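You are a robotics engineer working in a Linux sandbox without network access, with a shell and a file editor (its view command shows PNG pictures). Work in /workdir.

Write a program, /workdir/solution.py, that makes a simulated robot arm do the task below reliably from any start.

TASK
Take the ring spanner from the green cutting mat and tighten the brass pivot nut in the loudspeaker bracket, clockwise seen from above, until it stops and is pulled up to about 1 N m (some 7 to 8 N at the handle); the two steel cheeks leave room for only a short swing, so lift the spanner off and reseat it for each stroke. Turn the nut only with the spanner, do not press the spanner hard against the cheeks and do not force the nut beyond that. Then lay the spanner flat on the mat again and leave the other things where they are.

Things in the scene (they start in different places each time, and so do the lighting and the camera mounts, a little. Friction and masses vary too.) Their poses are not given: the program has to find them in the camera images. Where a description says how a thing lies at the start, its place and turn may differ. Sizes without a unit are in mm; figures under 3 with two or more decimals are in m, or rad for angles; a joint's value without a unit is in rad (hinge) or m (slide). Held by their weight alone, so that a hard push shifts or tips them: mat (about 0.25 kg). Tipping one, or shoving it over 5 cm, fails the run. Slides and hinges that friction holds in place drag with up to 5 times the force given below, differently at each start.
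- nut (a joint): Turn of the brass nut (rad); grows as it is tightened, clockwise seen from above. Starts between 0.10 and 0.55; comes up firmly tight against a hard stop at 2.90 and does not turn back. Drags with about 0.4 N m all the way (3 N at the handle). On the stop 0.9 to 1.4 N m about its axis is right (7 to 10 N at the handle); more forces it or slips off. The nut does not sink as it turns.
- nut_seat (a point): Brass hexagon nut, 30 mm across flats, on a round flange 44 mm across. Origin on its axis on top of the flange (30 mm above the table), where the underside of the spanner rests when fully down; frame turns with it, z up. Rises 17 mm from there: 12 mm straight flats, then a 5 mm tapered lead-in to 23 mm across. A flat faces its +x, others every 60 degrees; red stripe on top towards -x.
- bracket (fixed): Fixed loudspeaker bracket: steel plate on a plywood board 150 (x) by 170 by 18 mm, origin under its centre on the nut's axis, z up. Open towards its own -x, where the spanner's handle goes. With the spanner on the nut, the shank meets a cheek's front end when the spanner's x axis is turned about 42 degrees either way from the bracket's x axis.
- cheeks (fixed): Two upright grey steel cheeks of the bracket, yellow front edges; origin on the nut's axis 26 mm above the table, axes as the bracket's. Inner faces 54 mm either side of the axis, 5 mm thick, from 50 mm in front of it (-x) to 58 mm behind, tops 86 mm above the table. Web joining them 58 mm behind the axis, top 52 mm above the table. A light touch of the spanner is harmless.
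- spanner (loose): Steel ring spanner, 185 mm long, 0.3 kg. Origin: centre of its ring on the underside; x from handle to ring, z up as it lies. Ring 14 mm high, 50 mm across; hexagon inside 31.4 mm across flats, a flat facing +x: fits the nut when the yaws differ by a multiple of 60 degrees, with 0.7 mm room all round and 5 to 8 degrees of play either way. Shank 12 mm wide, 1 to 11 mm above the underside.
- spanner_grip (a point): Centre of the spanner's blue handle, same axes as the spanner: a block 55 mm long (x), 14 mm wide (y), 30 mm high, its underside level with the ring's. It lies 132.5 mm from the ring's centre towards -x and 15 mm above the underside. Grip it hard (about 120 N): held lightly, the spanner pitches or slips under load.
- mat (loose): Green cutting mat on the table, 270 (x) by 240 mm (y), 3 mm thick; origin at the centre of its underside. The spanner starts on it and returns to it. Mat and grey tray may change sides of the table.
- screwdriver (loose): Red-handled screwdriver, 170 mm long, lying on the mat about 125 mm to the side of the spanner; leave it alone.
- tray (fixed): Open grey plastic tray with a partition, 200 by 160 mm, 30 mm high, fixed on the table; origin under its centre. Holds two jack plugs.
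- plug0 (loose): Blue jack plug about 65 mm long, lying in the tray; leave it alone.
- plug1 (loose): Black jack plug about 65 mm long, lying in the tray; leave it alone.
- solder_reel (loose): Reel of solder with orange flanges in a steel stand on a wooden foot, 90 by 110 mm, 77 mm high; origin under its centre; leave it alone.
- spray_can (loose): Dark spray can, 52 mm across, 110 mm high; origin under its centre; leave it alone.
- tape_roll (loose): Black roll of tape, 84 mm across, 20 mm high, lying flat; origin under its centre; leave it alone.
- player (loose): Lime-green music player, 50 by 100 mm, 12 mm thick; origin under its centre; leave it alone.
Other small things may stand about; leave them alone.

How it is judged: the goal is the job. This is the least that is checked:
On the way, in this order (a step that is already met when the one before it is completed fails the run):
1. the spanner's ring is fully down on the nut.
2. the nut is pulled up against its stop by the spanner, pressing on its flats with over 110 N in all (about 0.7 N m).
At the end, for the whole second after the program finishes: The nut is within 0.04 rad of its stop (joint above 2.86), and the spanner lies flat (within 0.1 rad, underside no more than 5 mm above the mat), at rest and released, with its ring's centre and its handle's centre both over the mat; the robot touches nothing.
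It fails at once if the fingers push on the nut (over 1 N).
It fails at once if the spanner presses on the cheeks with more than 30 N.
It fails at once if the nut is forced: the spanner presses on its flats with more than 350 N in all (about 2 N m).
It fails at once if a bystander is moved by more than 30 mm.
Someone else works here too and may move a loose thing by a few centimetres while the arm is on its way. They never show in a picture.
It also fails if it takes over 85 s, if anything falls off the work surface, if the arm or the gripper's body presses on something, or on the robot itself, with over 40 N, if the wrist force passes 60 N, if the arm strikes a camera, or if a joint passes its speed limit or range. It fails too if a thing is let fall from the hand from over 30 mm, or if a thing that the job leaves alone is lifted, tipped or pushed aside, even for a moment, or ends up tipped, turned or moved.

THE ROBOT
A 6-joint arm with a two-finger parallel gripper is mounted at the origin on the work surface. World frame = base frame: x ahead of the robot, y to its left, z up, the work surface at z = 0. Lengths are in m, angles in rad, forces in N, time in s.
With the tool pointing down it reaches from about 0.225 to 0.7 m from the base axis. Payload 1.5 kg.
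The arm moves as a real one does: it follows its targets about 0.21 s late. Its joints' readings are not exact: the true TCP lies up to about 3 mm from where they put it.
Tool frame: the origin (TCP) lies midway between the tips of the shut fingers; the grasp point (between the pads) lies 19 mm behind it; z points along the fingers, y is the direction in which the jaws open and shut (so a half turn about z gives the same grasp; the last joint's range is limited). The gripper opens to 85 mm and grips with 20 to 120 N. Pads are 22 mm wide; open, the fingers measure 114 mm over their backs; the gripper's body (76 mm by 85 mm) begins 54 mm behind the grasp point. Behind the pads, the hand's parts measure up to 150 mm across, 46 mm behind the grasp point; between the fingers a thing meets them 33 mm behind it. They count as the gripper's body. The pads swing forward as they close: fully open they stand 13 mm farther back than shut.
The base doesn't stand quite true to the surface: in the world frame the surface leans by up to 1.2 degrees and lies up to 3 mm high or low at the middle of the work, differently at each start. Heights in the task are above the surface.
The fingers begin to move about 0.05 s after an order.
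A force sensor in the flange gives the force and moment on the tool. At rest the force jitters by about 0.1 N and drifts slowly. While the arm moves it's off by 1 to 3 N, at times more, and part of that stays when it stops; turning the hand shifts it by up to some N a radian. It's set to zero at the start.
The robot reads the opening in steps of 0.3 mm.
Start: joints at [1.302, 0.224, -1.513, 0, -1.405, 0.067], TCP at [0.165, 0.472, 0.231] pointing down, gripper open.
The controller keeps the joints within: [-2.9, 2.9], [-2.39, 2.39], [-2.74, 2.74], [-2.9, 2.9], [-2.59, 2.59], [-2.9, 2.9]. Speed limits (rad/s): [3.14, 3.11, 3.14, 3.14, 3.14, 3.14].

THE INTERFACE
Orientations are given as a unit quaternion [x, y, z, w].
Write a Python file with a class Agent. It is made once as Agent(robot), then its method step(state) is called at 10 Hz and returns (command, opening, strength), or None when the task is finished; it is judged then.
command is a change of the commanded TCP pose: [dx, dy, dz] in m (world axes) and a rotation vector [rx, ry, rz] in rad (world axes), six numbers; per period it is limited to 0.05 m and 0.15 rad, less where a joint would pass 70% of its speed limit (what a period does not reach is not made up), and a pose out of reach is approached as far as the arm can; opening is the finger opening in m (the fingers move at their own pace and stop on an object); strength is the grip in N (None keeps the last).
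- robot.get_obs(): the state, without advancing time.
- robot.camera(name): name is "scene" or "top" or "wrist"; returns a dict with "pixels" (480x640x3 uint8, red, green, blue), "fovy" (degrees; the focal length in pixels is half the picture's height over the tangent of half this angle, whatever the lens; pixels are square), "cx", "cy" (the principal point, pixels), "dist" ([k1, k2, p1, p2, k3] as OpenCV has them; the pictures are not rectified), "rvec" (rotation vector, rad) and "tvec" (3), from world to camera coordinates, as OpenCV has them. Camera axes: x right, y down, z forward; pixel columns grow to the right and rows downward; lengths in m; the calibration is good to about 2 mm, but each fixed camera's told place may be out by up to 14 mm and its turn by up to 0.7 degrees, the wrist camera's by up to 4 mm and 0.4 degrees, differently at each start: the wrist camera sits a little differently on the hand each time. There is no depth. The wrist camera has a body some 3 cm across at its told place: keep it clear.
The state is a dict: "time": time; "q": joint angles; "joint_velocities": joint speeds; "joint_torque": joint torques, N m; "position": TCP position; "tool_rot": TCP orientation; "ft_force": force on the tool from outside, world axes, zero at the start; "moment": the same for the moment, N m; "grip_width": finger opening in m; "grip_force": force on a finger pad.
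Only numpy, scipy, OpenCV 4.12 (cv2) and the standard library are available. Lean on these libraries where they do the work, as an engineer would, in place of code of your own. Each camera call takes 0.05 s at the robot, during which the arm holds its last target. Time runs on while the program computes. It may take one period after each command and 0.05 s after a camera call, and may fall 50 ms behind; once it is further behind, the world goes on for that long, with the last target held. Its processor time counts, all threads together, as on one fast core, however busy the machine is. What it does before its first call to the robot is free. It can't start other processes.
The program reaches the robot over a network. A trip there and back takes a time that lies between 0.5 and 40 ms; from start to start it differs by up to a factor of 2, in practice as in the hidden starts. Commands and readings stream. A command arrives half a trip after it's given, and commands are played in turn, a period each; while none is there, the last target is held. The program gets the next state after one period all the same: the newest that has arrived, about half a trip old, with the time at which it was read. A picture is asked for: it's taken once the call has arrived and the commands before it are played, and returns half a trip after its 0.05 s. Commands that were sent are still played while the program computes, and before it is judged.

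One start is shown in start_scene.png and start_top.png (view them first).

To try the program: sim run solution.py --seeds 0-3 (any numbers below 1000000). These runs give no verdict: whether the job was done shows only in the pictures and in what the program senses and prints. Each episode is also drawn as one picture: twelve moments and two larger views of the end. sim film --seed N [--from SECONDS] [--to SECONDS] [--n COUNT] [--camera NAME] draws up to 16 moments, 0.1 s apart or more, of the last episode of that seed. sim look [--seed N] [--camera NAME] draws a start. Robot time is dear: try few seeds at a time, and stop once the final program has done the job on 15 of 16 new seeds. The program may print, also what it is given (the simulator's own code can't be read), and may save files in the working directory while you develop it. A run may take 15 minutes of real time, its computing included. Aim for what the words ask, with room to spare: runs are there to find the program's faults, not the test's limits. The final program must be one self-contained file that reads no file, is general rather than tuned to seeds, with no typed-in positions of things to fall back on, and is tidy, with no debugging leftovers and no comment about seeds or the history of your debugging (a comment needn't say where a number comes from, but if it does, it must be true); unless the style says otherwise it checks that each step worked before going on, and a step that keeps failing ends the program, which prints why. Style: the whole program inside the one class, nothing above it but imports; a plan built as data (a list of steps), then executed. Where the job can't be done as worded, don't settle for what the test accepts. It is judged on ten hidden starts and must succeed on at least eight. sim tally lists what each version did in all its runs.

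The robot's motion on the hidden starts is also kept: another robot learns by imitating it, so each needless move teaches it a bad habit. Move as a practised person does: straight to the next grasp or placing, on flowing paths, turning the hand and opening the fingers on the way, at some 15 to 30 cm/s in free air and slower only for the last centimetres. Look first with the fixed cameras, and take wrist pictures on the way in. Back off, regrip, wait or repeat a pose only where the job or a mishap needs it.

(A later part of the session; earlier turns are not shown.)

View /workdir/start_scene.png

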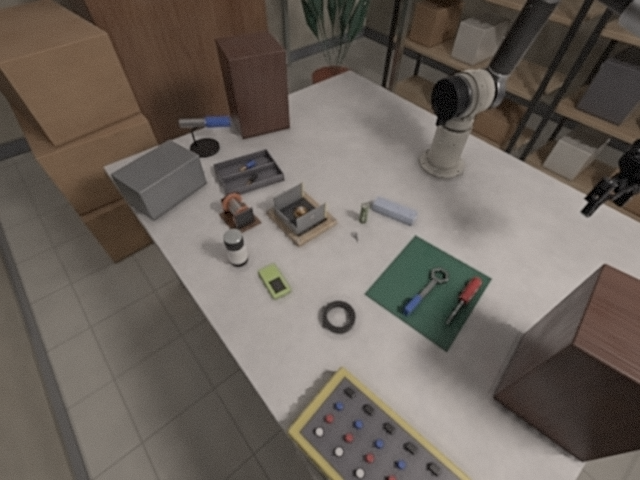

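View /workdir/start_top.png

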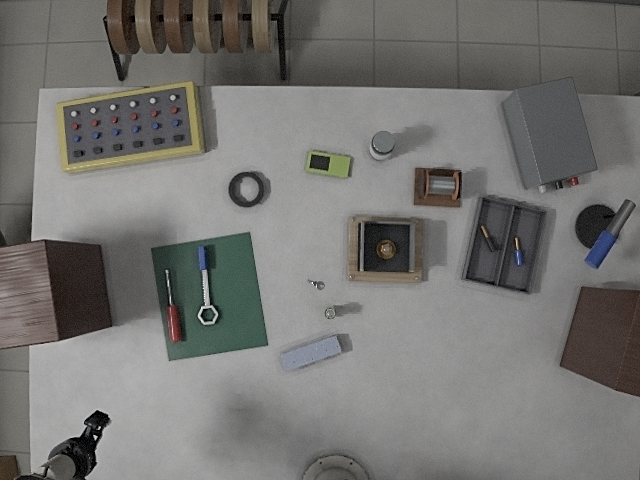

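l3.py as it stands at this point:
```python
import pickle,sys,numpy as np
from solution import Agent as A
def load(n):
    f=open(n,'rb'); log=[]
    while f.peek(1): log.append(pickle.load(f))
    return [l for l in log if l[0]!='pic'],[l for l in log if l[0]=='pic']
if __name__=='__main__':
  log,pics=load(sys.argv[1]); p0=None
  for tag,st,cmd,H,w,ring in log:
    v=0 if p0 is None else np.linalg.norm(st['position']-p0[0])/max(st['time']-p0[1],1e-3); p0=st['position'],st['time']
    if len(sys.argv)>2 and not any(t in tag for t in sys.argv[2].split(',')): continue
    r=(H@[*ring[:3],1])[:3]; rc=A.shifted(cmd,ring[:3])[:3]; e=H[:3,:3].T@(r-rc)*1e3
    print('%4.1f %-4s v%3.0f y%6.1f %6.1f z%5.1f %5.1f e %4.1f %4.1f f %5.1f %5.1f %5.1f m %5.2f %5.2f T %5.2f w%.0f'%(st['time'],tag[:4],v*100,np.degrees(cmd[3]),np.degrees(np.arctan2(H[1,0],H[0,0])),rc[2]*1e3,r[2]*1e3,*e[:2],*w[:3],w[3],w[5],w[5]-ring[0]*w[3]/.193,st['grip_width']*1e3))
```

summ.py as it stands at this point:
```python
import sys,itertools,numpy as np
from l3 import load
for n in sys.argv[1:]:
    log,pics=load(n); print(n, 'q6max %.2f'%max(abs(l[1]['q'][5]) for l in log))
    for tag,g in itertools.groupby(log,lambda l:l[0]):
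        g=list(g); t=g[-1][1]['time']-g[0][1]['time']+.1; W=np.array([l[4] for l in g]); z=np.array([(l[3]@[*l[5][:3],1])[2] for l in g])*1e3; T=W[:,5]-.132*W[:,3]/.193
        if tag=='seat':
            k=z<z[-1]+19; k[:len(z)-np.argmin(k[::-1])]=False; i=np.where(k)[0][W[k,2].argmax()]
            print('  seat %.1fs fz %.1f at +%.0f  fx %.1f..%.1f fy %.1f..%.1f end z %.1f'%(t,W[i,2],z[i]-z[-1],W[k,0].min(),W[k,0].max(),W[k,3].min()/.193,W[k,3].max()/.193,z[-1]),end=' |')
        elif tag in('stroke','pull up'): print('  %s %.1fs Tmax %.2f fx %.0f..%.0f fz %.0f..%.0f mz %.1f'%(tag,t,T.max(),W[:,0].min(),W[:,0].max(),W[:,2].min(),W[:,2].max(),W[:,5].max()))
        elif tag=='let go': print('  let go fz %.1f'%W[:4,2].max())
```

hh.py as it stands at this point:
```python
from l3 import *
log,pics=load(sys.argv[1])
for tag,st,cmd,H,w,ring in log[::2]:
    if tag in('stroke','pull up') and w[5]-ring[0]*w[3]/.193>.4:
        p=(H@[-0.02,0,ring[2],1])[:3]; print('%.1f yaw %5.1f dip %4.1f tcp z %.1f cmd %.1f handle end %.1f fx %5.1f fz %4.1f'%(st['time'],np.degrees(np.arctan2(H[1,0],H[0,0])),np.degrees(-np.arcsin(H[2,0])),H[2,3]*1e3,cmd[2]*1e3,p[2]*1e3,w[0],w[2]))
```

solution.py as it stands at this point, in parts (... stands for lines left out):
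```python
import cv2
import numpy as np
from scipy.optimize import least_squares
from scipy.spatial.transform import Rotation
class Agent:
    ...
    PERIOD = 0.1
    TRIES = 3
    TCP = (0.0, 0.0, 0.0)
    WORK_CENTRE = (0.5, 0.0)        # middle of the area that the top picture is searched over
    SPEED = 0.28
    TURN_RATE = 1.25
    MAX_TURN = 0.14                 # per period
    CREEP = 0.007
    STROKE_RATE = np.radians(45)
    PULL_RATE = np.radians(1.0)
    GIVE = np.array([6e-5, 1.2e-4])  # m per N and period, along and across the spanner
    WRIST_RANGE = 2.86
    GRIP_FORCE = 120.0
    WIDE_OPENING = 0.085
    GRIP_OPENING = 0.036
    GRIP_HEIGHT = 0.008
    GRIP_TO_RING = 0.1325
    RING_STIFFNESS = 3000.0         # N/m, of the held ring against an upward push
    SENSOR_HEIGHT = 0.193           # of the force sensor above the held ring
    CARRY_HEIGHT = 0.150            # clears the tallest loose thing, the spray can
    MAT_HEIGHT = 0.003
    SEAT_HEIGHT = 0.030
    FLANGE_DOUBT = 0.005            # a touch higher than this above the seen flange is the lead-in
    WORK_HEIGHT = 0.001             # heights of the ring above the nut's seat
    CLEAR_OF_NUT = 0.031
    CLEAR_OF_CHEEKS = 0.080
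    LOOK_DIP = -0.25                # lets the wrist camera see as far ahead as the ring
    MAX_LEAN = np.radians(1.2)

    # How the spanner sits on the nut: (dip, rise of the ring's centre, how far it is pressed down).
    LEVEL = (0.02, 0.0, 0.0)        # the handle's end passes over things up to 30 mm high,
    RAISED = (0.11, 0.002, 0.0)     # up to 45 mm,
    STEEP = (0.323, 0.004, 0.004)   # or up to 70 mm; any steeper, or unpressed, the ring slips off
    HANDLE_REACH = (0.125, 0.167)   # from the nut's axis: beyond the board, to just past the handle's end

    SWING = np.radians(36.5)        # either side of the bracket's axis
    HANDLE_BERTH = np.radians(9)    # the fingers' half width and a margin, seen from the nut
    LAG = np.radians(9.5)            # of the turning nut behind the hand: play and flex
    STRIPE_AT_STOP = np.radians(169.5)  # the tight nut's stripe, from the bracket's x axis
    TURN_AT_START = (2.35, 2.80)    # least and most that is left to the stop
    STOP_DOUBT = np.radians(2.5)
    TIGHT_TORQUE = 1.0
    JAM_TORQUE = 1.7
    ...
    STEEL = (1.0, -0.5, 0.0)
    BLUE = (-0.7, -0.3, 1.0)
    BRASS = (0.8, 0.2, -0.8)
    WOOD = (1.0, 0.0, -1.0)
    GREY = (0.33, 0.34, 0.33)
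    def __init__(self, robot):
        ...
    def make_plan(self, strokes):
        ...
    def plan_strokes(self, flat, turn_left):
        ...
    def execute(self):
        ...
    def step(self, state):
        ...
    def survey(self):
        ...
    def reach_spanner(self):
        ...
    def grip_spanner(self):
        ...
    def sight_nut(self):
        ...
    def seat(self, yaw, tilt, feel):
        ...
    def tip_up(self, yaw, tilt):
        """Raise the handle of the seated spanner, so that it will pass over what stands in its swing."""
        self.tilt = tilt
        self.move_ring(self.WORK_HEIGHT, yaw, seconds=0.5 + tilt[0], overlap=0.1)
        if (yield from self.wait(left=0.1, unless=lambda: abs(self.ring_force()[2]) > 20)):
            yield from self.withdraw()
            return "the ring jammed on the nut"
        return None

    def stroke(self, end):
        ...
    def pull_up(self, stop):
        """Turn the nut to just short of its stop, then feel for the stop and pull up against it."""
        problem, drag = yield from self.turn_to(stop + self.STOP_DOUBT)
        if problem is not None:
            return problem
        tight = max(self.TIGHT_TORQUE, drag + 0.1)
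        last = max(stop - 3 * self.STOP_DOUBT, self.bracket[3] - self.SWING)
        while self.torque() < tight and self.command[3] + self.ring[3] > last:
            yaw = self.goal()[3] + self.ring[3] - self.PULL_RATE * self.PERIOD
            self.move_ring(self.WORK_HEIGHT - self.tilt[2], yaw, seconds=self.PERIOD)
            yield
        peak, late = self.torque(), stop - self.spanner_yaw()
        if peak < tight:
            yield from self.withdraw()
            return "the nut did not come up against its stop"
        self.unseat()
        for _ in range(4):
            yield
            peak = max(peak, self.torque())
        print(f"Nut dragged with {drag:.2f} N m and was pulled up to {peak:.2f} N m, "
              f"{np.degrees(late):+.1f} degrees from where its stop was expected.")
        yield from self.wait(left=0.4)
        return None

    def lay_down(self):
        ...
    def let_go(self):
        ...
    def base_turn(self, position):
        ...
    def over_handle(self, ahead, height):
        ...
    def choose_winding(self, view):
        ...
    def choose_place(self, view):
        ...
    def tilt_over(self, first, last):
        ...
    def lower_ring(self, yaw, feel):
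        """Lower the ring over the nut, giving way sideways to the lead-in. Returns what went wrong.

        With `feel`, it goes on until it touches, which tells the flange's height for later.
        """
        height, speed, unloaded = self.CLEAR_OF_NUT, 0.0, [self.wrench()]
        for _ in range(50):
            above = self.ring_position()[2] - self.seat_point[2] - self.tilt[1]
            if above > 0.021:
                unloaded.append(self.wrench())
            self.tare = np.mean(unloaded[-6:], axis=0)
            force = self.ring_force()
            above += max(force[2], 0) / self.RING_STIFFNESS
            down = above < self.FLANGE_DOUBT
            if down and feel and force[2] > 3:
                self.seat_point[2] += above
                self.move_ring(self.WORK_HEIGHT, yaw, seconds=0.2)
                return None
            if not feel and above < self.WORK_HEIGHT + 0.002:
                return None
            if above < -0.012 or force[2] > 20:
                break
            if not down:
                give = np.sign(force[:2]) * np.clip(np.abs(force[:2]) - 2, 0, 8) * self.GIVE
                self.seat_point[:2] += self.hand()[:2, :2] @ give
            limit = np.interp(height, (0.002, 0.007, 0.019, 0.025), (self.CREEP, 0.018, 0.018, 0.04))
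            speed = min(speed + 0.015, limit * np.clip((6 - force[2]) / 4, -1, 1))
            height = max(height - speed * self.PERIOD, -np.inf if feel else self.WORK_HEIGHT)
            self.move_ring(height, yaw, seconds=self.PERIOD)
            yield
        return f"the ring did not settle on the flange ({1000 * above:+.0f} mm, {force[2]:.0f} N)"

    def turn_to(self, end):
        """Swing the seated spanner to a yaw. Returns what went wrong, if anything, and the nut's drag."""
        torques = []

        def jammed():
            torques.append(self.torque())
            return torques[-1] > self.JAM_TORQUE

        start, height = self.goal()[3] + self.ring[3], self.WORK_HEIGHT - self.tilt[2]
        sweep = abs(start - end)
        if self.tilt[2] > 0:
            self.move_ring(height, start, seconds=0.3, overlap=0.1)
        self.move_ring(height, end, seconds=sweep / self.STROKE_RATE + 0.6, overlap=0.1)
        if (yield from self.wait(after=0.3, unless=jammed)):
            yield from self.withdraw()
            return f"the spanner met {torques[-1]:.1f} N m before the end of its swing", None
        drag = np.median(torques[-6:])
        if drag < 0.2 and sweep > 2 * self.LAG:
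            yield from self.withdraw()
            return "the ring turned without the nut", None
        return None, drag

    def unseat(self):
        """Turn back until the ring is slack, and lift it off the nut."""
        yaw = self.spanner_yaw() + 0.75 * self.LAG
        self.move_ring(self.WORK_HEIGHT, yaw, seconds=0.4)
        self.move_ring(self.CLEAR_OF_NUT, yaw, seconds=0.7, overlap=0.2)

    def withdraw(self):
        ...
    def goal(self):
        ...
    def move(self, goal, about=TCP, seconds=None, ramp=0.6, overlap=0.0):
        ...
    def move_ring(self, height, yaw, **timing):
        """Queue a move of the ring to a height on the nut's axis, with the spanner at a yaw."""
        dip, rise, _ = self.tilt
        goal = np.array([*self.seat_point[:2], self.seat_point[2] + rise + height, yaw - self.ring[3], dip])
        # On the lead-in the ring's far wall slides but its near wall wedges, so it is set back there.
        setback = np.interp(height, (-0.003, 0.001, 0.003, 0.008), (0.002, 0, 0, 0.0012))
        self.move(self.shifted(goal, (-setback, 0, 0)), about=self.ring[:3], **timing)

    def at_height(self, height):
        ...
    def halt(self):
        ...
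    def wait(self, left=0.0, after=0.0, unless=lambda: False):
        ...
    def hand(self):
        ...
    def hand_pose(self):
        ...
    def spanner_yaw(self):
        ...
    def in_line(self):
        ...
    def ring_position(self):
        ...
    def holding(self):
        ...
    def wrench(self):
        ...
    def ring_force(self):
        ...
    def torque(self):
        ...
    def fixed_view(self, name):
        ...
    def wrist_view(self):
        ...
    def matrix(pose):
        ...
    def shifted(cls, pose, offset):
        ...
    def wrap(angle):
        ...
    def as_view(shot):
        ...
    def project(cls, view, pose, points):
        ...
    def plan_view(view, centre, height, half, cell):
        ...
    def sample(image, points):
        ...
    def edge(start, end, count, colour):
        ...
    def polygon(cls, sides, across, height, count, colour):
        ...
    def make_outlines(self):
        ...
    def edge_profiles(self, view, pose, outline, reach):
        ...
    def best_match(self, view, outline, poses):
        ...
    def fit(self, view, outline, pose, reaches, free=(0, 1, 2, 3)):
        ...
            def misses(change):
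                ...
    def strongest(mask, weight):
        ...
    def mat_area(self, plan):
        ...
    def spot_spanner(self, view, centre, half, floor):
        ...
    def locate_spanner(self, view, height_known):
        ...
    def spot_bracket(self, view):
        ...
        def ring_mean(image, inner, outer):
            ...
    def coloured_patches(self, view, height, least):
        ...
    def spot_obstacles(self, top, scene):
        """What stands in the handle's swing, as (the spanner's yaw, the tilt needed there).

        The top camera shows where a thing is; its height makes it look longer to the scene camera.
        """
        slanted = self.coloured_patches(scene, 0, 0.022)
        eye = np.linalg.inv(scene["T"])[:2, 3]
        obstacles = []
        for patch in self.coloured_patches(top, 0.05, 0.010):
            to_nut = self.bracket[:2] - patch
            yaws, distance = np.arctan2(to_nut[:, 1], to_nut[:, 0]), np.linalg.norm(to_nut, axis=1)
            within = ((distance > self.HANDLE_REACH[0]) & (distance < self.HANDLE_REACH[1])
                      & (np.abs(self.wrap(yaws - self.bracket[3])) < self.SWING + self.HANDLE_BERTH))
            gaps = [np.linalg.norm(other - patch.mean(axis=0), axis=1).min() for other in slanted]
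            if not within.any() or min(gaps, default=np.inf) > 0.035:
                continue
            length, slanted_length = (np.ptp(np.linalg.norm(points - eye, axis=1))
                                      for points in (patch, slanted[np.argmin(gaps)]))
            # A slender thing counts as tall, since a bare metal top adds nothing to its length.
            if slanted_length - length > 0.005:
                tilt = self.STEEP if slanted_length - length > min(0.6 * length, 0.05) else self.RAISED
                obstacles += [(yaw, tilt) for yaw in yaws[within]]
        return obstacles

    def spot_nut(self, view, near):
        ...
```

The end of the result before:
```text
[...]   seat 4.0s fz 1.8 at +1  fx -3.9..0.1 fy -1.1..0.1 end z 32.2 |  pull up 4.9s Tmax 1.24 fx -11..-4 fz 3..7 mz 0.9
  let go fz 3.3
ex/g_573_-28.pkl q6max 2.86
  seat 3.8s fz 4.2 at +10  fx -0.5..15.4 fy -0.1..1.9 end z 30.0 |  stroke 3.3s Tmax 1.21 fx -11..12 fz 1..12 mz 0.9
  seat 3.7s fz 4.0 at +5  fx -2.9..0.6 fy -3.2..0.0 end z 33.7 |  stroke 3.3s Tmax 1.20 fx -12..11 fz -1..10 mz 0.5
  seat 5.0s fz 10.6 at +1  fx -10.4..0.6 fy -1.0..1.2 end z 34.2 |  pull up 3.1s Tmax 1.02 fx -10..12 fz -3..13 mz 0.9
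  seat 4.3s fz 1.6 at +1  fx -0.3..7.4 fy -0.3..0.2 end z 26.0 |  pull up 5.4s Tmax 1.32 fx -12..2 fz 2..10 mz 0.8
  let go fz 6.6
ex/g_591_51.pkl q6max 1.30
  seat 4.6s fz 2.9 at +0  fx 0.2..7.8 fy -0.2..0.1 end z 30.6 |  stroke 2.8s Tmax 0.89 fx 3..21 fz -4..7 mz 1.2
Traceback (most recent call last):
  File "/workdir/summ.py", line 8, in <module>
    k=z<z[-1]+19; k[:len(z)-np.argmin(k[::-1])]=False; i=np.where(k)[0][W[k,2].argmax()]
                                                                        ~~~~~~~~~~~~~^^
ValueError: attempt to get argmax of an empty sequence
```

```bash
cd /workdir && python3 l3.py ex/g_591_51.pkl | awk '($1>17.5 && $1<20.5 && NR%2==0)|| ($1>27 && $1<31.5)'; echo; python3 l3.py ex/g_570_-25.pkl | awk '$1>25.5 && $1<31'; echo;  python3 l3.py ex/g_573_-28.pkl | awk '$1>24 && $1<32 && NR%2==0'
```

```text
17.6 seat v  1 y  14.5   14.5 z 58.4  67.6 e -2.9  1.2 f   0.1   0.2  -0.7 m  0.01 -0.00 T -0.01 w11
17.8 seat v  2 y  14.5   14.5 z 53.4  64.4 e -3.9  0.5 f  -0.2   0.7   0.9 m  0.03  0.00 T -0.02 w11
18.0 seat v  3 y  14.5   14.5 z 49.8  59.0 e -1.0  0.1 f   0.1   0.2   1.0 m  0.01 -0.01 T -0.01 w11
18.2 seat v  2 y  14.5   14.6 z 46.2  53.3 e -1.6  0.3 f  -0.1  -0.6  -0.2 m -0.01 -0.00 T  0.00 w11
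18.4 seat v  2 y  14.5   14.6 z 42.5  49.6 e -1.6  0.2 f   0.9  -0.8   2.1 m -0.01  0.00 T  0.01 w11
18.6 seat v  2 y  14.5   14.6 z 40.2  46.1 e -1.3  0.1 f   2.7  -1.0   2.5 m -0.16 -0.11 T -0.00 w11
18.8 seat v  1 y  14.5   14.6 z 37.9  42.8 e -1.5  0.1 f   3.3  -0.1   2.3 m -0.04 -0.03 T -0.01 w11
19.0 seat v  1 y  14.5   14.5 z 36.6  40.0 e -1.2 -0.0 f   3.0  -1.4   2.2 m -0.07 -0.03 T  0.01 w11
19.2 seat v  1 y  14.5   14.5 z 36.5  38.1 e -0.7 -0.1 f   1.4  -1.3   3.3 m -0.21 -0.14 T -0.00 w11
19.4 seat v  0 y  14.5   14.5 z 36.5  37.5 e -0.7 -0.1 f  -1.9  -1.4   4.6 m -0.21 -0.14 T  0.01 w11
19.6 seat v  0 y  14.5   14.5 z 36.5  37.3 e -0.6 -0.1 f  -3.2  -1.0   5.6 m -0.18 -0.13 T -0.01 w11
19.8 seat v  0 y  14.5   14.5 z 36.6  37.2 e -0.6 -0.1 f  -4.9  -0.7   6.2 m -0.18 -0.13 T -0.01 w11
20.0 seat v  0 y  14.5   14.5 z 36.7  37.2 e -0.5 -0.1 f  -6.2  -0.9   6.5 m -0.16 -0.13 T -0.02 w11
20.2 seat v  0 y  14.5   14.5 z 36.9  37.2 e -0.5 -0.1 f  -6.3  -1.0   6.6 m -0.16 -0.14 T -0.03 w11
20.4 seat v  0 y  14.5   14.5 z 37.0  37.2 e -0.4 -0.1 f  -6.5  -0.9   6.4 m -0.17 -0.14 T -0.03 w11
27.1 seat v  2 y  14.8   14.9 z 47.5  54.1 e -1.8  0.4 f   0.5   0.1   0.1 m  0.00 -0.01 T -0.01 w11
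27.2 seat v  2 y  14.8   14.9 z 45.6  52.2 e -2.1  0.4 f   0.7   0.7  -0.0 m  0.01  0.01 T -0.00 w11
27.3 seat v  2 y  14.8   14.8 z 43.7  50.4 e -2.5  0.3 f   0.9   0.3  -0.2 m -0.02 -0.03 T -0.01 w11
27.4 seat v  2 y  14.8   14.8 z 42.4  48.8 e -2.3  0.2 f   0.8  -0.3   2.2 m -0.09 -0.07 T -0.01 w11
27.5 seat v  2 y  14.8   14.8 z 41.2  47.1 e -2.0 -0.1 f   0.8  -0.8   1.6 m -0.21 -0.13 T  0.01 w11
27.6 seat v  2 y  14.8   14.8 z 40.4  45.0 e -1.6 -0.2 f   0.6  -0.2   0.7 m -0.19 -0.15 T -0.02 w11
27.7 seat v  2 y  14.8   14.8 z 39.7  43.5 e -1.3 -0.2 f   0.5  -0.6   0.3 m -0.18 -0.14 T -0.02 w11
27.8 seat v  1 y  14.8   14.8 z 39.1  42.3 e -0.8 -0.2 f  -0.3  -0.2   0.2 m -0.20 -0.16 T -0.02 w11
27.9 seat v  1 y  14.8   14.8 z 38.5  41.3 e -0.4 -0.2 f  -1.1  -0.9   0.6 m -0.25 -0.20 T -0.02 w11
28.0 seat v  1 y  14.8   14.8 z 37.9  40.6 e -0.1 -0.2 f  -1.1  -1.1   1.2 m -0.31 -0.22 T -0.01 w11
28.1 seat v  1 y  14.8   14.8 z 37.3  40.0 e  0.2 -0.2 f  -0.8  -1.1   1.2 m -0.35 -0.26 T -0.02 w11
28.2 seat v  1 y  14.8   14.8 z 36.8  39.5 e  0.4 -0.2 f  -0.4  -1.7   0.9 m -0.40 -0.28 T -0.01 w11
28.3 seat v  1 y  14.8   14.8 z 36.1  39.0 e  0.6 -0.2 f   0.3  -1.8   1.9 m -0.44 -0.32 T -0.02 w11
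28.4 seat v  1 y  14.8   14.8 z 35.6  38.4 e  0.4 -0.2 f   0.4  -2.0   2.6 m -0.46 -0.34 T -0.03 w11
28.5 stro v  1 y  14.8   14.8 z 37.9  37.9 e  0.2 -0.1 f   0.5  -2.4   3.8 m -0.51 -0.36 T -0.02 w11
28.6 stro v  0 y  14.8   14.8 z 39.5  37.5 e  0.1 -0.1 f   0.6  -2.4   4.6 m -0.51 -0.37 T -0.02 w11
28.7 stro v  0 y  14.8   14.8 z 37.5  37.4 e  0.5 -0.1 f   0.8  -2.1   4.7 m -0.51 -0.38 T -0.03 w11
28.8 stro v  0 y  14.6   14.8 z 36.8  37.4 e  0.7 -0.1 f   0.9  -2.2   4.8 m -0.50 -0.36 T -0.02 w11
28.9 stro v  0 y  13.6   14.8 z 36.8  37.4 e  0.7 -0.1 f   0.7  -2.2   4.7 m -0.50 -0.37 T -0.02 w11
29.0 stro v  0 y  11.6   14.8 z 36.8  37.4 e  0.6 -0.2 f   0.6  -1.8   4.8 m -0.41 -0.29 T -0.02 w11
29.1 stro v  0 y   8.7   14.4 z 36.8  37.4 e  0.6 -0.6 f   1.1  -1.7   4.9 m -0.30 -0.17 T  0.03 w11
29.2 stro v  2 y   4.9   13.3 z 36.8  37.1 e  0.5 -0.5 f   1.7  -3.1   4.1 m -0.45 -0.19 T  0.12 w11
29.3 stro v  4 y   0.8   11.5 z 36.8  36.7 e  0.4 -0.6 f   2.5  -3.0   6.9 m -0.60 -0.13 T  0.28 w11
29.4 stro v  5 y  -3.4    8.8 z 36.8  36.2 e  0.2 -1.0 f   2.9  -4.5   7.8 m -0.87  0.07 T  0.66 w11
29.5 stro v  7 y  -7.6    5.5 z 36.8  36.4 e  0.2 -1.5 f   2.2  -3.2   6.2 m -0.99  0.31 T  0.99 w11
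29.6 stro v  8 y -11.8    1.7 z 36.8  36.6 e  0.2 -1.5 f   2.5  -4.6   6.8 m -0.97  0.35 T  1.01 w11
29.7 stro v  9 y -15.9   -2.3 z 36.8  36.9 e  0.3 -1.5 f   5.8  -3.7   6.5 m -0.85  0.40 T  0.99 w11
29.8 stro v  9 y -20.1   -6.4 z 36.8  37.8 e  0.3 -1.7 f  14.8  -3.1   3.6 m -0.68  0.52 T  0.98 w11
29.9 stro v  9 y -24.3  -10.6 z 36.8  38.4 e  0.2 -1.4 f  10.4  -1.4   8.8 m -0.39  0.48 T  0.74 w11
30.0 stro v  9 y -28.5  -14.8 z 36.8  38.9 e  0.3 -1.2 f  10.3  -1.1  11.6 m  0.14  0.25 T  0.15 w11
30.1 stro v  9 y -32.7  -19.0 z 36.8  39.3 e  0.5 -1.1 f   8.2   0.2  12.9 m  0.13  0.26 T  0.17 w11
30.2 stro v  9 y -36.9  -23.2 z 36.8  39.4 e  0.6 -1.1 f   9.4   0.4  12.3 m  0.20  0.29 T  0.15 w11
30.3 stro v  9 y -41.0  -27.3 z 36.8  39.4 e  0.6 -1.1 f   9.4   0.7  12.8 m  0.27  0.28 T  0.10 w11
30.4 stro v  9 y -45.2  -31.5 z 36.8  39.4 e  0.6 -1.1 f  10.0   0.6  13.0 m  0.36  0.29 T  0.04 w11
30.5 stro v  9 y -48.9  -35.7 z 36.8  39.3 e  0.6 -1.2 f   8.8   1.3  13.3 m  0.45  0.32 T  0.01 w11
30.6 stro v  9 y -51.9  -39.8 z 36.8  39.2 e  0.5 -1.1 f   8.2   1.8  11.6 m  0.55  0.34 T -0.04 w11
30.7 stro v  9 y -53.8  -43.8 z 36.8  39.0 e  0.3 -1.1 f   7.7   3.2  11.7 m  0.64  0.39 T -0.05 w11
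30.8 stro v  8 y -54.8  -47.5 z 36.8  38.6 e  0.3 -1.1 f  10.2   5.2   9.8 m  0.92  0.44 T -0.19 w11
30.9 stro v  6 y -55.0  -50.4 z 36.8  38.2 e  0.3 -1.0 f  10.5   4.8   7.8 m  1.01  0.52 T -0.17 w11
31.0 stro v  4 y -55.0  -52.5 z 36.8  37.9 e  0.3 -1.1 f  12.3   5.3   6.4 m  1.09  0.56 T -0.19 w11
31.1 stro v  3 y -55.0  -53.8 z 36.8  37.7 e  0.3 -1.2 f  12.2   6.1   6.7 m  1.13  0.61 T -0.16 w11
31.2 stro v  1 y -55.0  -54.4 z 36.8  37.6 e  0.3 -1.2 f  12.4   6.6   5.7 m  1.14  0.63 T -0.14 w11
31.3 stro v  0 y -54.8  -54.6 z 37.2  37.6 e  0.1 -0.7 f  12.5   6.4   6.1 m  1.14  0.66 T -0.13 w11
31.4 stro v  0 y -54.6  -54.7 z 38.9  37.6 e  0.4 -0.0 f  12.6   6.3   5.8 m  1.14  0.67 T -0.12 w11

25.6 seat v  2 y  22.3   22.3 z 37.9  44.6 e  0.2  0.1 f   0.6  -0.0   0.1 m -0.01  0.04 T  0.04 w11
25.7 seat v  2 y  22.3   22.3 z 36.1  42.7 e -0.1  0.1 f   0.3  -0.3  -0.1 m  0.02  0.01 T -0.01 w11
25.8 seat v  2 y  22.3   22.3 z 34.3  40.8 e -0.6  0.2 f  -0.1   0.2  -0.2 m  0.00 -0.01 T -0.01 w11
25.9 seat v  2 y  22.3   22.3 z 33.0  38.9 e -0.8  0.1 f   0.6  -0.1   0.1 m -0.05 -0.02 T  0.02 w11
26.0 seat v  2 y  22.3   22.3 z 31.9  37.1 e -0.8  0.1 f   0.3   0.0   0.1 m  0.02  0.02 T  0.01 w11
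26.1 seat v  2 y  22.3   22.3 z 31.1  35.4 e -0.6 -0.0 f   0.2  -0.3  -0.0 m  0.02  0.05 T  0.03 w11
26.2 seat v  1 y  22.3   22.3 z 30.4  34.0 e -0.3 -0.1 f   0.5  -0.1  -0.1 m  0.03  0.05 T  0.04 w11
26.3 seat v  1 y  22.3   22.3 z 30.4  32.9 e -0.2 -0.2 f   0.5  -0.1   0.0 m  0.02  0.05 T  0.04 w11
26.4 tip  v  1 y  22.3   22.3 z 30.5  32.0 e -0.2 -0.3 f   0.2  -0.2  -0.1 m  0.01 -0.01 T -0.02 w11
26.5 tip  v  1 y  22.3   22.2 z 30.8  31.5 e -0.1 -0.3 f   0.1   0.2   0.0 m  0.01  0.03 T  0.03 w11
26.6 tip  v  1 y  22.3   22.1 z 31.5  30.9 e -0.3 -0.4 f   0.2   0.5   0.4 m -0.03 -0.01 T  0.01 w11
26.7 tip  v  2 y  22.3   21.9 z 32.4  29.2 e -1.3  0.1 f   3.6  -1.0  -0.5 m -0.18 -0.13 T -0.01 w11
26.8 tip  v  5 y  22.3   21.9 z 33.3  29.9 e -1.2  0.0 f   1.0  -0.8  -0.7 m -0.12 -0.13 T -0.05 w11
26.9 tip  v  7 y  22.3   22.0 z 34.0  30.4 e -1.0  0.1 f   0.6  -1.6  -0.9 m -0.20 -0.18 T -0.04 w11
27.0 tip  v  8 y  22.3   22.0 z 34.3  31.0 e -0.7  0.1 f  -0.3  -2.1  -0.5 m -0.23 -0.22 T -0.06 w11
27.1 pull v  8 y  22.3   22.1 z 33.7  31.5 e -0.5 -0.1 f  -3.4  -1.6   1.0 m -0.26 -0.20 T -0.02 w11
27.2 pull v  7 y  22.3   22.1 z 31.7  32.0 e -0.1 -0.3 f  -4.9  -1.5   1.7 m -0.18 -0.17 T -0.04 w11
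27.3 pull v  4 y  22.1   22.1 z 31.0  32.2 e -0.2 -0.4 f  -5.4  -0.7   2.6 m -0.15 -0.15 T -0.04 w11
27.4 pull v  2 y  21.1   22.1 z 31.0  32.1 e -0.3 -0.4 f  -5.0  -1.3   3.6 m -0.14 -0.14 T -0.04 w11
27.5 pull v  1 y  19.0   22.1 z 31.0  32.0 e -0.4 -0.5 f  -4.0  -1.8   4.3 m -0.24 -0.14 T  0.02 w11
27.6 pull v  1 y  15.9   21.7 z 31.0  32.0 e -0.4 -0.7 f  -4.0  -1.2   4.7 m -0.14 -0.05 T  0.05 w11
27.7 pull v  2 y  12.1   20.7 z 31.0  32.0 e -0.5 -1.4 f  -3.5  -0.9   4.8 m -0.03  0.11 T  0.12 w11
27.8 pull v  4 y   7.8   18.7 z 31.0  31.8 e -0.6 -1.4 f  -3.9  -1.3   5.9 m -0.30  0.16 T  0.37 w11
27.9 pull v  6 y   3.5   15.9 z 31.0  31.3 e -0.8 -1.8 f  -5.9  -3.6   7.2 m -0.72  0.35 T  0.84 w11
28.0 pull v  7 y  -0.8   12.4 z 31.0  30.7 e -0.9 -2.3 f  -9.1  -4.3   8.9 m -0.94  0.52 T  1.17 w11
28.1 pull v  9 y  -5.1    8.4 z 31.0  30.3 e -1.0 -2.3 f -10.7  -4.8   9.2 m -0.86  0.55 T  1.14 w11
28.2 pull v  9 y  -9.5    4.2 z 31.0  29.9 e -1.0 -2.3 f -11.7  -4.4  10.9 m -0.89  0.51 T  1.12 w11
28.3 pull v  9 y -13.8   -0.0 z 31.0  29.7 e -1.2 -2.3 f -13.5  -4.2  10.1 m -0.64  0.78 T  1.22 w11
28.4 pull v 10 y -18.0   -4.3 z 31.0  29.3 e -1.3 -1.7 f -11.2  -3.5   8.8 m -0.71  0.65 T  1.13 w11
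28.5 pull v 10 y -21.9   -8.6 z 31.0  29.5 e -1.2 -1.6 f  -8.5  -4.0   7.4 m -0.70  0.63 T  1.11 w11
28.6 pull v  9 y -24.9  -12.9 z 31.0  30.2 e -1.2 -1.6 f  -0.8  -3.2   5.0 m -0.60  0.72 T  1.14 w11
28.7 pull v  9 y -27.0  -17.0 z 31.0  31.1 e -1.1 -1.6 f  -0.1  -3.6   4.6 m -0.61  0.70 T  1.12 w11
28.8 pull v  8 y -28.0  -20.7 z 31.0  31.7 e -1.2 -1.5 f   1.0  -2.8   5.1 m -0.58  0.73 T  1.13 w11
28.9 pull v  7 y -28.2  -23.7 z 31.0  32.7 e -1.2 -0.7 f  -0.2  -1.5   7.5 m -0.28  0.50 T  0.69 w11
29.0 pull v  5 y -28.2  -25.8 z 31.0  33.0 e -1.1 -0.3 f  -1.2  -0.7   8.2 m -0.02  0.33 T  0.34 w11
29.1 pull v  3 y -28.2  -27.1 z 31.0  33.3 e -1.0 -0.0 f  -2.2  -1.0  11.4 m  0.16  0.17 T  0.06 w11
29.2 pull v  1 y -28.2  -27.7 z 31.0  33.5 e -1.0  0.0 f  -2.7  -0.5  11.2 m  0.16  0.21 T  0.10 w11
29.3 pull v  1 y -28.3  -27.9 z 31.0  33.5 e -1.0  0.0 f  -2.5  -0.6  11.2 m  0.16  0.24 T  0.13 w11
29.4 pull v  0 y -28.4  -28.0 z 31.0  33.5 e -1.0 -0.0 f  -2.6  -1.2  11.0 m  0.19  0.24 T  0.11 w11
29.5 pull v  0 y -28.5  -28.1 z 31.0  33.5 e -1.0 -0.0 f  -2.8  -1.1  10.8 m  0.18  0.24 T  0.12 w11
29.6 pull v  0 y -28.6  -28.1 z 31.0  33.5 e -1.0 -0.0 f  -2.8  -1.2  11.1 m  0.17  0.23 T  0.11 w11
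29.7 pull v  0 y -28.7  -28.2 z 31.0  33.5 e -1.0 -0.0 f  -2.4  -0.7  11.0 m  0.16  0.25 T  0.13 w11
29.8 pull v  0 y -28.8  -28.3 z 31.0  33.5 e -1.0 -0.0 f  -2.5  -0.4  10.8 m  0.17  0.25 T  0.13 w11
29.9 pull v  0 y -28.9  -28.4 z 31.0  33.5 e -1.0 -0.0 f  -2.6  -0.9  11.3 m  0.17  0.24 T  0.13 w11
30.0 pull v  0 y -29.0  -28.5 z 31.0  33.5 e -1.0 -0.0 f  -2.4  -0.6  11.3 m  0.14  0.26 T  0.16 w11
30.1 pull v  0 y -29.1  -28.6 z 31.0  33.5 e -0.9 -0.0 f  -2.5  -0.9  11.1 m  0.17  0.25 T  0.13 w11
30.2 pull v  0 y -29.2  -28.7 z 31.0  33.5 e -0.9 -0.0 f  -2.4  -0.8  11.2 m  0.15  0.24 T  0.13 w11
30.3 pull v  0 y -29.3  -28.8 z 31.0  33.5 e -0.9 -0.0 f  -2.5  -0.5  11.4 m  0.14  0.24 T  0.14 w11
30.4 pull v  0 y -29.4  -28.9 z 31.0  33.5 e -0.9 -0.0 f  -2.7  -0.3  11.1 m  0.15  0.24 T  0.14 w11
30.5 pull v  0 y -29.5  -29.0 z 31.0  33.5 e -0.9 -0.0 f  -2.8  -0.4  11.2 m  0.13  0.23 T  0.14 w11
30.6 pull v  0 y -29.6  -29.1 z 31.0  33.5 e -0.9 -0.0 f  -2.7  -0.2  11.2 m  0.13  0.25 T  0.16 w11
30.7 pull v  0 y -29.7  -29.2 z 31.0  33.5 e -0.9 -0.0 f  -2.3  -0.3  11.1 m  0.14  0.25 T  0.16 w11
30.8 pull v  0 y -29.8  -29.3 z 31.0  33.5 e -0.9 -0.0 f  -2.3  -0.5  11.1 m  0.14  0.25 T  0.15 w11
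30.9 pull v  0 y -29.9  -29.4 z 31.0  33.5 e -0.9 -0.1 f  -2.5  -0.7  11.1 m  0.13  0.26 T  0.17 w11

24.2 seat v  7 y  -5.7   -8.9 z 66.1  47.6 e  3.1  2.9 f   2.6   0.5   0.4 m -0.01 -0.03 T -0.02 w11
24.4 seat v  6 y   5.7   -7.3 z 66.1  61.2 e  0.1  4.1 f   3.0   0.7   0.5 m  0.02  0.01 T -0.00 w11
24.6 seat v 10 y  18.8   -0.1 z 66.1  65.8 e  1.0  3.5 f   1.8   3.5   0.3 m  0.01 -0.00 T -0.01 w11
24.8 seat v 13 y  31.9   11.6 z 66.1  68.6 e  1.1  3.1 f   1.6   1.4  -0.2 m -0.01 -0.00 T  0.00 w11
25.0 seat v 14 y  44.8   24.4 z 66.1  71.8 e  2.1  2.0 f   1.4   1.2   0.2 m -0.02 -0.00 T  0.01 w11
25.2 seat v 13 y  52.5   37.4 z 66.0  71.3 e  1.1  2.2 f   1.4  -0.2  -0.1 m -0.02  0.00 T  0.02 w11
25.4 seat v 10 y  53.1   48.0 z 64.5  68.8 e -0.3  3.5 f   1.0  -0.6   0.4 m  0.00  0.01 T  0.01 w11
25.6 seat v  8 y  53.1   52.4 z 62.4  67.2 e  1.0 -0.4 f   0.9  -0.5   1.4 m -0.04  0.01 T  0.03 w11
25.8 seat v 10 y  53.1   53.4 z 61.7  64.4 e  1.3  1.1 f   0.8  -0.7   0.6 m -0.01  0.01 T  0.01 w11
26.0 seat v  5 y  53.1   53.3 z 60.2  63.3 e  0.2  0.6 f   0.0   0.0   0.0 m  0.00  0.00 T  0.00 w11
26.2 seat v  2 y  53.1   53.2 z 53.2  62.4 e  0.5  0.1 f   0.4   0.3   0.0 m  0.01 -0.00 T -0.01 w11
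26.4 seat v  1 y  53.1   53.1 z 48.2  60.5 e  0.8 -0.8 f   0.1   0.4   0.3 m  0.00  0.00 T -0.00 w11
26.6 seat v  4 y  53.1   53.1 z 44.6  53.9 e  0.6 -0.6 f   0.8  -0.3   0.3 m  0.01  0.01 T -0.00 w11
26.8 seat v  2 y  53.1   53.1 z 41.0  48.0 e  0.2 -0.1 f   0.4  -0.3  -0.6 m -0.00 -0.00 T -0.00 w11
27.0 seat v  2 y  53.1   53.1 z 37.4  44.0 e -0.1  0.0 f  -0.0   0.2  -0.7 m -0.00 -0.01 T -0.00 w11
27.2 seat v  2 y  53.1   53.1 z 34.3  40.2 e -0.8  0.1 f  -0.2  -0.1  -0.5 m -0.00 -0.01 T -0.01 w11
27.4 seat v  1 y  53.1   53.1 z 32.9  37.0 e -0.8 -0.1 f  -4.7   0.4   4.3 m  0.05  0.03 T -0.00 w11
27.6 seat v  1 y  53.1   53.0 z 34.0  35.2 e  0.1 -0.3 f  -9.9   0.6   9.8 m  0.22  0.13 T -0.02 w11
27.8 seat v  0 y  53.1   53.0 z 36.2  34.9 e  1.6 -0.3 f  -9.4   0.4  10.2 m  0.11  0.06 T -0.01 w11
28.0 seat v  1 y  53.1   53.0 z 36.3  34.2 e  1.3  0.2 f  -0.7  -0.8   0.4 m -0.16 -0.10 T  0.01 w11
28.2 seat v  0 y  53.1   53.0 z 33.6  34.1 e  0.0  0.3 f  -0.3  -0.7  -1.0 m -0.05 -0.03 T  0.01 w11
28.4 seat v  0 y  53.1   53.1 z 32.0  34.8 e  0.1 -0.0 f  -0.5  -0.2  -0.8 m -0.01  0.00 T  0.01 w11
28.6 seat v  0 y  53.1   53.0 z 31.7  34.4 e -0.1  0.4 f   0.1  -1.3  -1.0 m -0.11 -0.06 T  0.02 w11
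28.8 seat v  0 y  53.1   53.1 z 31.7  34.1 e  0.1  0.0 f  -0.4  -0.8  -1.0 m  0.00 -0.00 T -0.00 w11
29.0 seat v  0 y  53.1   53.1 z 31.7  34.2 e  0.3 -0.4 f  -0.4  -1.2  -0.8 m  0.00 -0.01 T -0.02 w11
29.2 tip  v  1 y  53.1   53.1 z 32.1  33.0 e  0.1 -0.0 f  -0.6  -0.5  -1.0 m  0.01  0.00 T -0.01 w11
29.4 tip  v  1 y  53.1   52.6 z 33.7  31.3 e -0.4 -0.5 f   4.8  -1.0   0.2 m -0.13 -0.04 T  0.05 w11
29.6 tip  v  7 y  53.1   52.8 z 35.3  32.0 e -0.4  0.3 f   2.2  -1.7  -0.8 m -0.33 -0.19 T  0.03 w11
29.8 pull v  8 y  53.1   53.0 z 35.0  33.1 e  0.0  0.5 f   0.6  -2.5  -0.8 m -0.41 -0.25 T  0.04 w11
30.0 pull v  4 y  52.9   53.0 z 32.3  33.8 e  0.5  0.4 f  -0.2  -2.3  -1.1 m -0.40 -0.26 T  0.02 w11
30.2 pull v  0 y  49.8   52.9 z 32.3  33.4 e  0.3  0.1 f   1.2  -0.8   0.2 m -0.27 -0.15 T  0.03 w11
30.4 pull v  1 y  42.9   51.5 z 32.3  33.1 e  0.1 -1.0 f   5.4  -0.6   0.5 m  0.04  0.12 T  0.09 w11
30.6 pull v  5 y  34.3   46.7 z 32.3  32.3 e  0.1 -2.0 f   0.7  -0.2   2.9 m -0.12  0.44 T  0.52 w11
30.8 pull v  8 y  25.6   39.3 z 32.3  32.5 e  0.2 -3.3 f  -4.3   0.4   5.7 m -0.16  0.91 T  1.02 w11
31.0 pull v 10 y  17.0   30.7 z 32.3  33.2 e  0.6 -2.6 f  -8.5   4.0  11.7 m  0.67  0.64 T  0.18 w11
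31.2 pull v  9 y   8.9   22.1 z 32.3  33.6 e  0.9 -2.4 f  -9.4   3.6  13.4 m  0.63  0.54 T  0.10 w11
31.4 pull v  9 y   3.8   13.7 z 32.3  33.4 e  1.0 -2.0 f  -9.7   3.5  13.1 m  0.50  0.40 T  0.05 w11
31.6 pull v  7 y   2.6    7.0 z 32.3  32.8 e  0.8 -1.5 f  -8.0   2.1  13.5 m  0.34  0.27 T  0.03 w11
31.8 pull v  3 y   2.6    3.6 z 32.3  32.1 e  0.3 -0.7 f  -5.7   2.2   8.4 m  0.59  0.14 T -0.26 w11
```

```bash
cd /workdir && python3 - <<'E'
s=open('solution.py').read()
def r(a,b,n=1):
    global s
    assert s.count(a)==n,(a,s.count(a))
    s=s.replace(a,b)
i=s.index("    # How the spanner sits"); j=s.index("    HANDLE_REACH")
s=s[:i]+'''    # How the spanner is held on the nut: (dip, rise of the ring's centre, how far it is set back).
    LEVEL = (0.02, 0.0, 0.0)        # the handle's end passes over things up to 30 mm high,
    RAISED = (0.11, 0.002, 0.0)     # up to 45 mm,
    STEEP = (0.305, 0.006, 0.0)     # or up to 70 mm
    PRESSED = (0.35, -0.003, 0.002)  # steep, and sprung down so that the ring cannot ride off the flats
'''+s[j:]
r("self.WORK_HEIGHT - self.tilt[2], yaw","self.WORK_HEIGHT, yaw")
i=s.index("        torques = []\n"); j=s.index("        drag = np.median")
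s=s[:i]+'''        torques = []

        def jammed_or_slipped():
            torques.append(self.torque())
            return torques[-1] > self.JAM_TORQUE or max(torques) > max(0.6, 4 * torques[-1])

        start = self.goal()[3] + self.ring[3]
        sweep = abs(start - end)
        if self.tilt == self.STEEP:
            self.tilt = self.PRESSED
            self.move_ring(self.WORK_HEIGHT, start, seconds=0.5, overlap=0.1)
        self.move_ring(self.WORK_HEIGHT, end, seconds=sweep / self.STROKE_RATE + 0.6, overlap=0.1)
        if (yield from self.wait(after=0.3, unless=jammed_or_slipped)):
            yield from self.withdraw()
            return f"the ring {'jammed' if torques[-1] > self.JAM_TORQUE else 'slipped'} during its swing", None
'''+s[j:]
r('''        self.move_ring(self.WORK_HEIGHT, yaw, seconds=0.4)
''','''        self.move_ring(self.WORK_HEIGHT, yaw, seconds=0.4)
        self.tilt = min(self.tilt, self.STEEP)
''')
r("dip, rise, _ = self.tilt","dip, rise, setback = self.tilt")
r("setback = np.interp(height, (-0.003, 0.001, 0.003, 0.008), (0.002, 0, 0, 0.0012))","setback += np.interp(height, (0.003, 0.008), (0, 0.0012))")
r("so it is set back there.","so it enters set back.")
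open('solution.py','w').write(s)
E
rm ex/g_*; cat solution.py dev_tail.py > dev.py; sim run dev.py --seeds 0,118,135 | grep -v spanner\ \\[; sim tally | tail -2;  python3 summ.py ex/g_*; for f in ex/g_*; do echo $f; python3 hh.py $f | awk 'NR%3==0'; done
```

```text
seed 0: ran (39.44 s)
  peaks (forces smoothed over 0.04 s; joint_speed as a share of its limit): {'wrist_N': 24.37, 'joint_speed': 0.43}
  printed:
    ex/g_591_51.pkl
    8.4 strokes [ 14.1 -36.5  33.  -36.5  33.  -20. ] bracket yaw -19.1 top -19.9 seat [579.7  47.3  35.7] ring [132.1  -0.8  -9.2  -0.7   0. ]
    Nut dragged with 1.01 N m and was pulled up to 1.15 N m, -0.1 degrees from where its stop was expected.
    Done: the nut is tight and the spanner is back on the mat.
seed 118: ran (50.79 s)
  peaks (forces smoothed over 0.04 s; joint_speed as a share of its limit): {'wrist_N': 23.45, 'joint_speed': 0.52}
  printed:
    ex/g_570_-25.pkl
    7.7 strokes [ 14.6 -36.5  33.  -36.5  33.  -20. ] bracket yaw -11.1 top -11.6 seat [573.1 -29.6  29.3] ring [133.4  -0.6  -9.3  -0.4   0. ]
    15.1 s: step 'stroke' failed: the ring slipped during its swing
    16.4 strokes [ -7.8 -36.5  33.  -36.5  33.  -20. ] bracket yaw -11.1 top -11.6 seat [572.8 -29.2  29.4] ring [133.4  -0.6  -9.3  -0.4   0. ]
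    Nut dragged with 1.18 N m and was pulled up to 1.30 N m, +0.7 degrees from where its stop was expected.
    Done: the nut is tight and the spanner is back on the mat.
seed 135: ran (57.39 s)
  peaks (forces smoothed over 0.04 s; joint_speed as a share of its limit): {'wrist_N': 28.06, 'joint_speed': 0.53}
  printed:
    ex/g_573_-28.pkl
    8.5 strokes [ 30.2 -36.5  33.  -36.5  33.  -20. ] bracket yaw 19.6 top 19.8 seat [579.1 -22.8  30. ] ring [133.   -1.3  -8.9  -0.4   0. ]
    31.6 s: step 'pull up' failed: the ring slipped during its swing
    32.6 strokes [-20.3 -36.5  33.  -20. ] bracket yaw 19.6 top 19.8 seat [579.2 -23.   30.4] ring [133.   -1.3  -8.9  -0.4   0. ]
    Nut dragged with 1.13 N m and was pulled up to 1.32 N m, -0.5 degrees from where its stop was expected.
    Done: the nut is tight and the spanner is back on the mat.
seed 0 drawn, picture: /workdir/pics/film_122_0.png
seed 118 drawn, picture: /workdir/pics/film_122_118.png
seed 135 drawn, picture: /workdir/pics/film_122_135.png
3 run
version 22, dev.py: 3 runs, on seeds 0,118,135; peak wrist force 28 N, highest fall 10 mm, largest shift of a thing to be left alone 0 mm
The program as it stands hasn't run.
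ex/g_570_-25.pkl q6max 2.53
  seat 3.7s fz 2.3 at +0  fx -1.5..0.2 fy -0.1..0.5 end z 29.2 |  stroke 2.9s Tmax 1.19 fx -14..15 fz -1..18 mz 1.0
  seat 3.8s fz 2.3 at +0  fx -4.8..0.7 fy -1.6..0.2 end z 34.3 |  stroke 2.7s Tmax 1.21 fx -20..-1 fz -0..12 mz 1.0
  seat 4.8s fz 1.7 at +0  fx -2.0..0.3 fy -0.2..0.2 end z 25.1 |  stroke 3.5s Tmax 1.20 fx -22..-3 fz -1..13 mz 0.8
  seat 4.1s fz 12.3 at +0  fx -10.6..0.2 fy -0.6..0.2 end z 29.2 |  pull up 6.7s Tmax 1.30 fx -15..2 fz -1..8 mz 1.1
  let go fz 6.4
ex/g_573_-28.pkl q6max 2.86
  seat 3.7s fz 4.2 at +10  fx -0.5..15.4 fy -0.1..1.9 end z 30.5 |  stroke 3.5s Tmax 1.20 fx -15..2 fz -0..13 mz 0.6
  seat 4.3s fz 9.9 at +0  fx -9.1..0.5 fy -1.1..0.1 end z 34.2 |  stroke 3.5s Tmax 1.18 fx -10..7 fz -0..13 mz 0.7
  seat 3.8s fz 2.0 at +2  fx -0.4..2.0 fy -1.5..0.1 end z 33.9 |  pull up 2.1s Tmax 0.92 fx -9..8 fz -1..13 mz 0.4
  seat 4.2s fz 2.6 at +0  fx -1.4..0.5 fy -0.0..0.0 end z 32.9 |  stroke 2.5s Tmax 1.20 fx -17..-1 fz -3..7 mz 1.3
  seat 5.3s fz 1.9 at +0  fx -8.2..0.1 fy -0.7..0.1 end z 19.8 |  pull up 5.2s Tmax 1.31 fx -28..-11 fz -3..12 mz 0.6
  let go fz 7.9
ex/g_591_51.pkl q6max 1.30
  seat 4.3s fz 1.8 at +0  fx 0.2..3.9 fy -0.2..0.1 end z 31.4 |  stroke 2.8s Tmax 0.90 fx 0..17 fz -3..5 mz 1.3
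  seat 3.5s fz 3.1 at +8  fx 0.0..2.8 fy -0.7..0.1 end z 40.2 |  stroke 3.5s Tmax 1.05 fx -14..5 fz 2..15 mz 1.5
  seat 3.5s fz 0.7 at +0  fx -0.6..0.4 fy -0.6..0.0 end z 40.5 |  pull up 5.9s Tmax 1.15 fx -17..-0 fz -0..13 mz 1.3
  let go fz 6.1
ex/g_570_-25.pkl
13.7 yaw -23.0 dip 20.3 tcp z 85.2 cmd 82.8 handle end 83.5 fx  -9.5 fz 12.9
21.4 yaw -28.2 dip 20.4 tcp z 83.3 cmd 82.0 handle end 81.5 fx -13.2 fz 10.6
22.0 yaw -46.0 dip 20.5 tcp z 83.5 cmd 82.0 handle end 81.8 fx -15.5 fz 11.0
29.6 yaw  12.2 dip 20.5 tcp z 79.1 cmd 78.9 handle end 77.4 fx -17.4 fz  9.1
30.2 yaw -13.8 dip 20.6 tcp z 79.2 cmd 78.9 handle end 77.5 fx -11.0 fz  7.8
30.8 yaw -39.4 dip 20.4 tcp z 79.0 cmd 78.9 handle end 77.3 fx -10.1 fz  9.2
31.4 yaw -46.8 dip 20.4 tcp z 79.0 cmd 78.9 handle end 77.3 fx  -9.0 fz  9.1
38.0 yaw   8.6 dip 20.4 tcp z 79.9 cmd 78.9 handle end 78.1 fx -11.5 fz  8.0
38.6 yaw -16.8 dip 20.3 tcp z 80.6 cmd 78.9 handle end 78.8 fx  -5.0 fz  4.0
39.2 yaw -27.7 dip 20.3 tcp z 80.6 cmd 78.9 handle end 78.8 fx  -5.4 fz  5.5
39.8 yaw -28.2 dip 20.3 tcp z 80.6 cmd 78.9 handle end 78.8 fx  -4.9 fz  5.2
40.4 yaw -28.8 dip 20.3 tcp z 80.5 cmd 78.9 handle end 78.8 fx  -5.7 fz  5.5
41.0 yaw -29.4 dip 20.3 tcp z 80.6 cmd 78.9 handle end 78.8 fx  -5.8 fz  4.6
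41.6 yaw -30.0 dip 20.3 tcp z 80.6 cmd 78.9 handle end 78.8 fx  -5.5 fz  4.9
42.2 yaw -30.6 dip 20.3 tcp z 80.6 cmd 78.9 handle end 78.8 fx  -5.5 fz  4.3
42.8 yaw -31.2 dip 20.3 tcp z 80.5 cmd 78.9 handle end 78.8 fx  -5.8 fz  4.6
ex/g_573_-28.pkl
14.5 yaw  24.2 dip 20.7 tcp z 83.2 cmd 83.4 handle end 81.9 fx -13.9 fz 11.7
15.1 yaw  -1.4 dip 20.7 tcp z 81.8 cmd 83.4 handle end 80.5 fx -10.9 fz  9.8
15.7 yaw -15.9 dip 20.5 tcp z 82.4 cmd 83.4 handle end 81.1 fx  -0.6 fz  6.2
22.5 yaw  46.5 dip 20.2 tcp z 84.1 cmd 83.4 handle end 82.7 fx  -2.1 fz  3.5
23.1 yaw  21.4 dip 20.5 tcp z 82.8 cmd 83.4 handle end 81.5 fx  -7.4 fz 12.0
23.7 yaw  -4.9 dip 20.5 tcp z 82.3 cmd 83.4 handle end 81.0 fx  -8.2 fz 12.6
24.3 yaw -16.0 dip 20.4 tcp z 83.4 cmd 83.4 handle end 82.0 fx   2.7 fz  8.1
38.0 yaw  -8.0 dip 20.5 tcp z 80.1 cmd 80.5 handle end 78.7 fx  -9.8 fz  0.9
38.6 yaw -16.3 dip 20.6 tcp z 80.8 cmd 80.5 handle end 79.5 fx  -5.4 fz -0.1
46.6 yaw  39.1 dip 20.7 tcp z 72.1 cmd 73.1 handle end 70.9 fx -25.5 fz 11.9
47.2 yaw  13.6 dip 21.0 tcp z 70.0 cmd 73.1 handle end 68.9 fx -24.6 fz 11.6
47.8 yaw   2.8 dip 21.1 tcp z 68.6 cmd 73.1 handle end 67.5 fx -17.7 fz  8.3
48.4 yaw   2.3 dip 21.1 tcp z 68.6 cmd 73.1 handle end 67.5 fx -18.1 fz  8.1
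49.0 yaw   1.7 dip 21.1 tcp z 68.6 cmd 73.1 handle end 67.5 fx -17.9 fz  7.9
49.6 yaw   1.1 dip 21.1 tcp z 68.6 cmd 73.1 handle end 67.5 fx -18.0 fz  7.6
50.2 yaw   0.5 dip 21.1 tcp z 68.5 cmd 73.1 handle end 67.4 fx -18.1 fz  6.6
ex/g_591_51.pkl
13.9 yaw -30.6 dip  1.0 tcp z 44.6 cmd 44.6 handle end 35.7 fx   2.9 fz  1.2
14.5 yaw -52.4 dip  1.1 tcp z 44.5 cmd 44.6 handle end 35.7 fx   0.0 fz  4.1
20.1 yaw   4.7 dip 20.2 tcp z 84.6 cmd 84.4 handle end 82.9 fx -10.5 fz 12.5
20.7 yaw -21.2 dip 20.4 tcp z 85.1 cmd 84.4 handle end 83.5 fx  -8.1 fz 12.0
21.3 yaw -46.9 dip 20.4 tcp z 85.4 cmd 84.4 handle end 83.7 fx -13.9 fz 12.2
21.9 yaw -54.5 dip 20.4 tcp z 85.5 cmd 84.4 handle end 83.9 fx -12.6 fz 13.0
27.3 yaw  -3.1 dip 20.3 tcp z 85.6 cmd 84.4 handle end 83.9 fx -13.2 fz  9.8
27.9 yaw -28.1 dip 20.4 tcp z 86.1 cmd 84.4 handle end 84.5 fx -10.0 fz 10.9
28.5 yaw -35.6 dip 20.3 tcp z 86.2 cmd 84.4 handle end 84.6 fx  -9.8 fz 11.1
29.1 yaw -36.1 dip 20.3 tcp z 86.2 cmd 84.4 handle end 84.6 fx -10.1 fz 11.1
29.7 yaw -36.7 dip 20.3 tcp z 86.2 cmd 84.4 handle end 84.6 fx  -9.7 fz 10.3
30.3 yaw -37.3 dip 20.3 tcp z 86.2 cmd 84.4 handle end 84.6 fx -10.2 fz 11.0
30.9 yaw -37.9 dip 20.3 tcp z 86.3 cmd 84.4 handle end 84.6 fx -10.4 fz 11.7
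31.5 yaw -38.5 dip 20.3 tcp z 86.2 cmd 84.4 handle end 84.6 fx -10.3 fz 11.3
```

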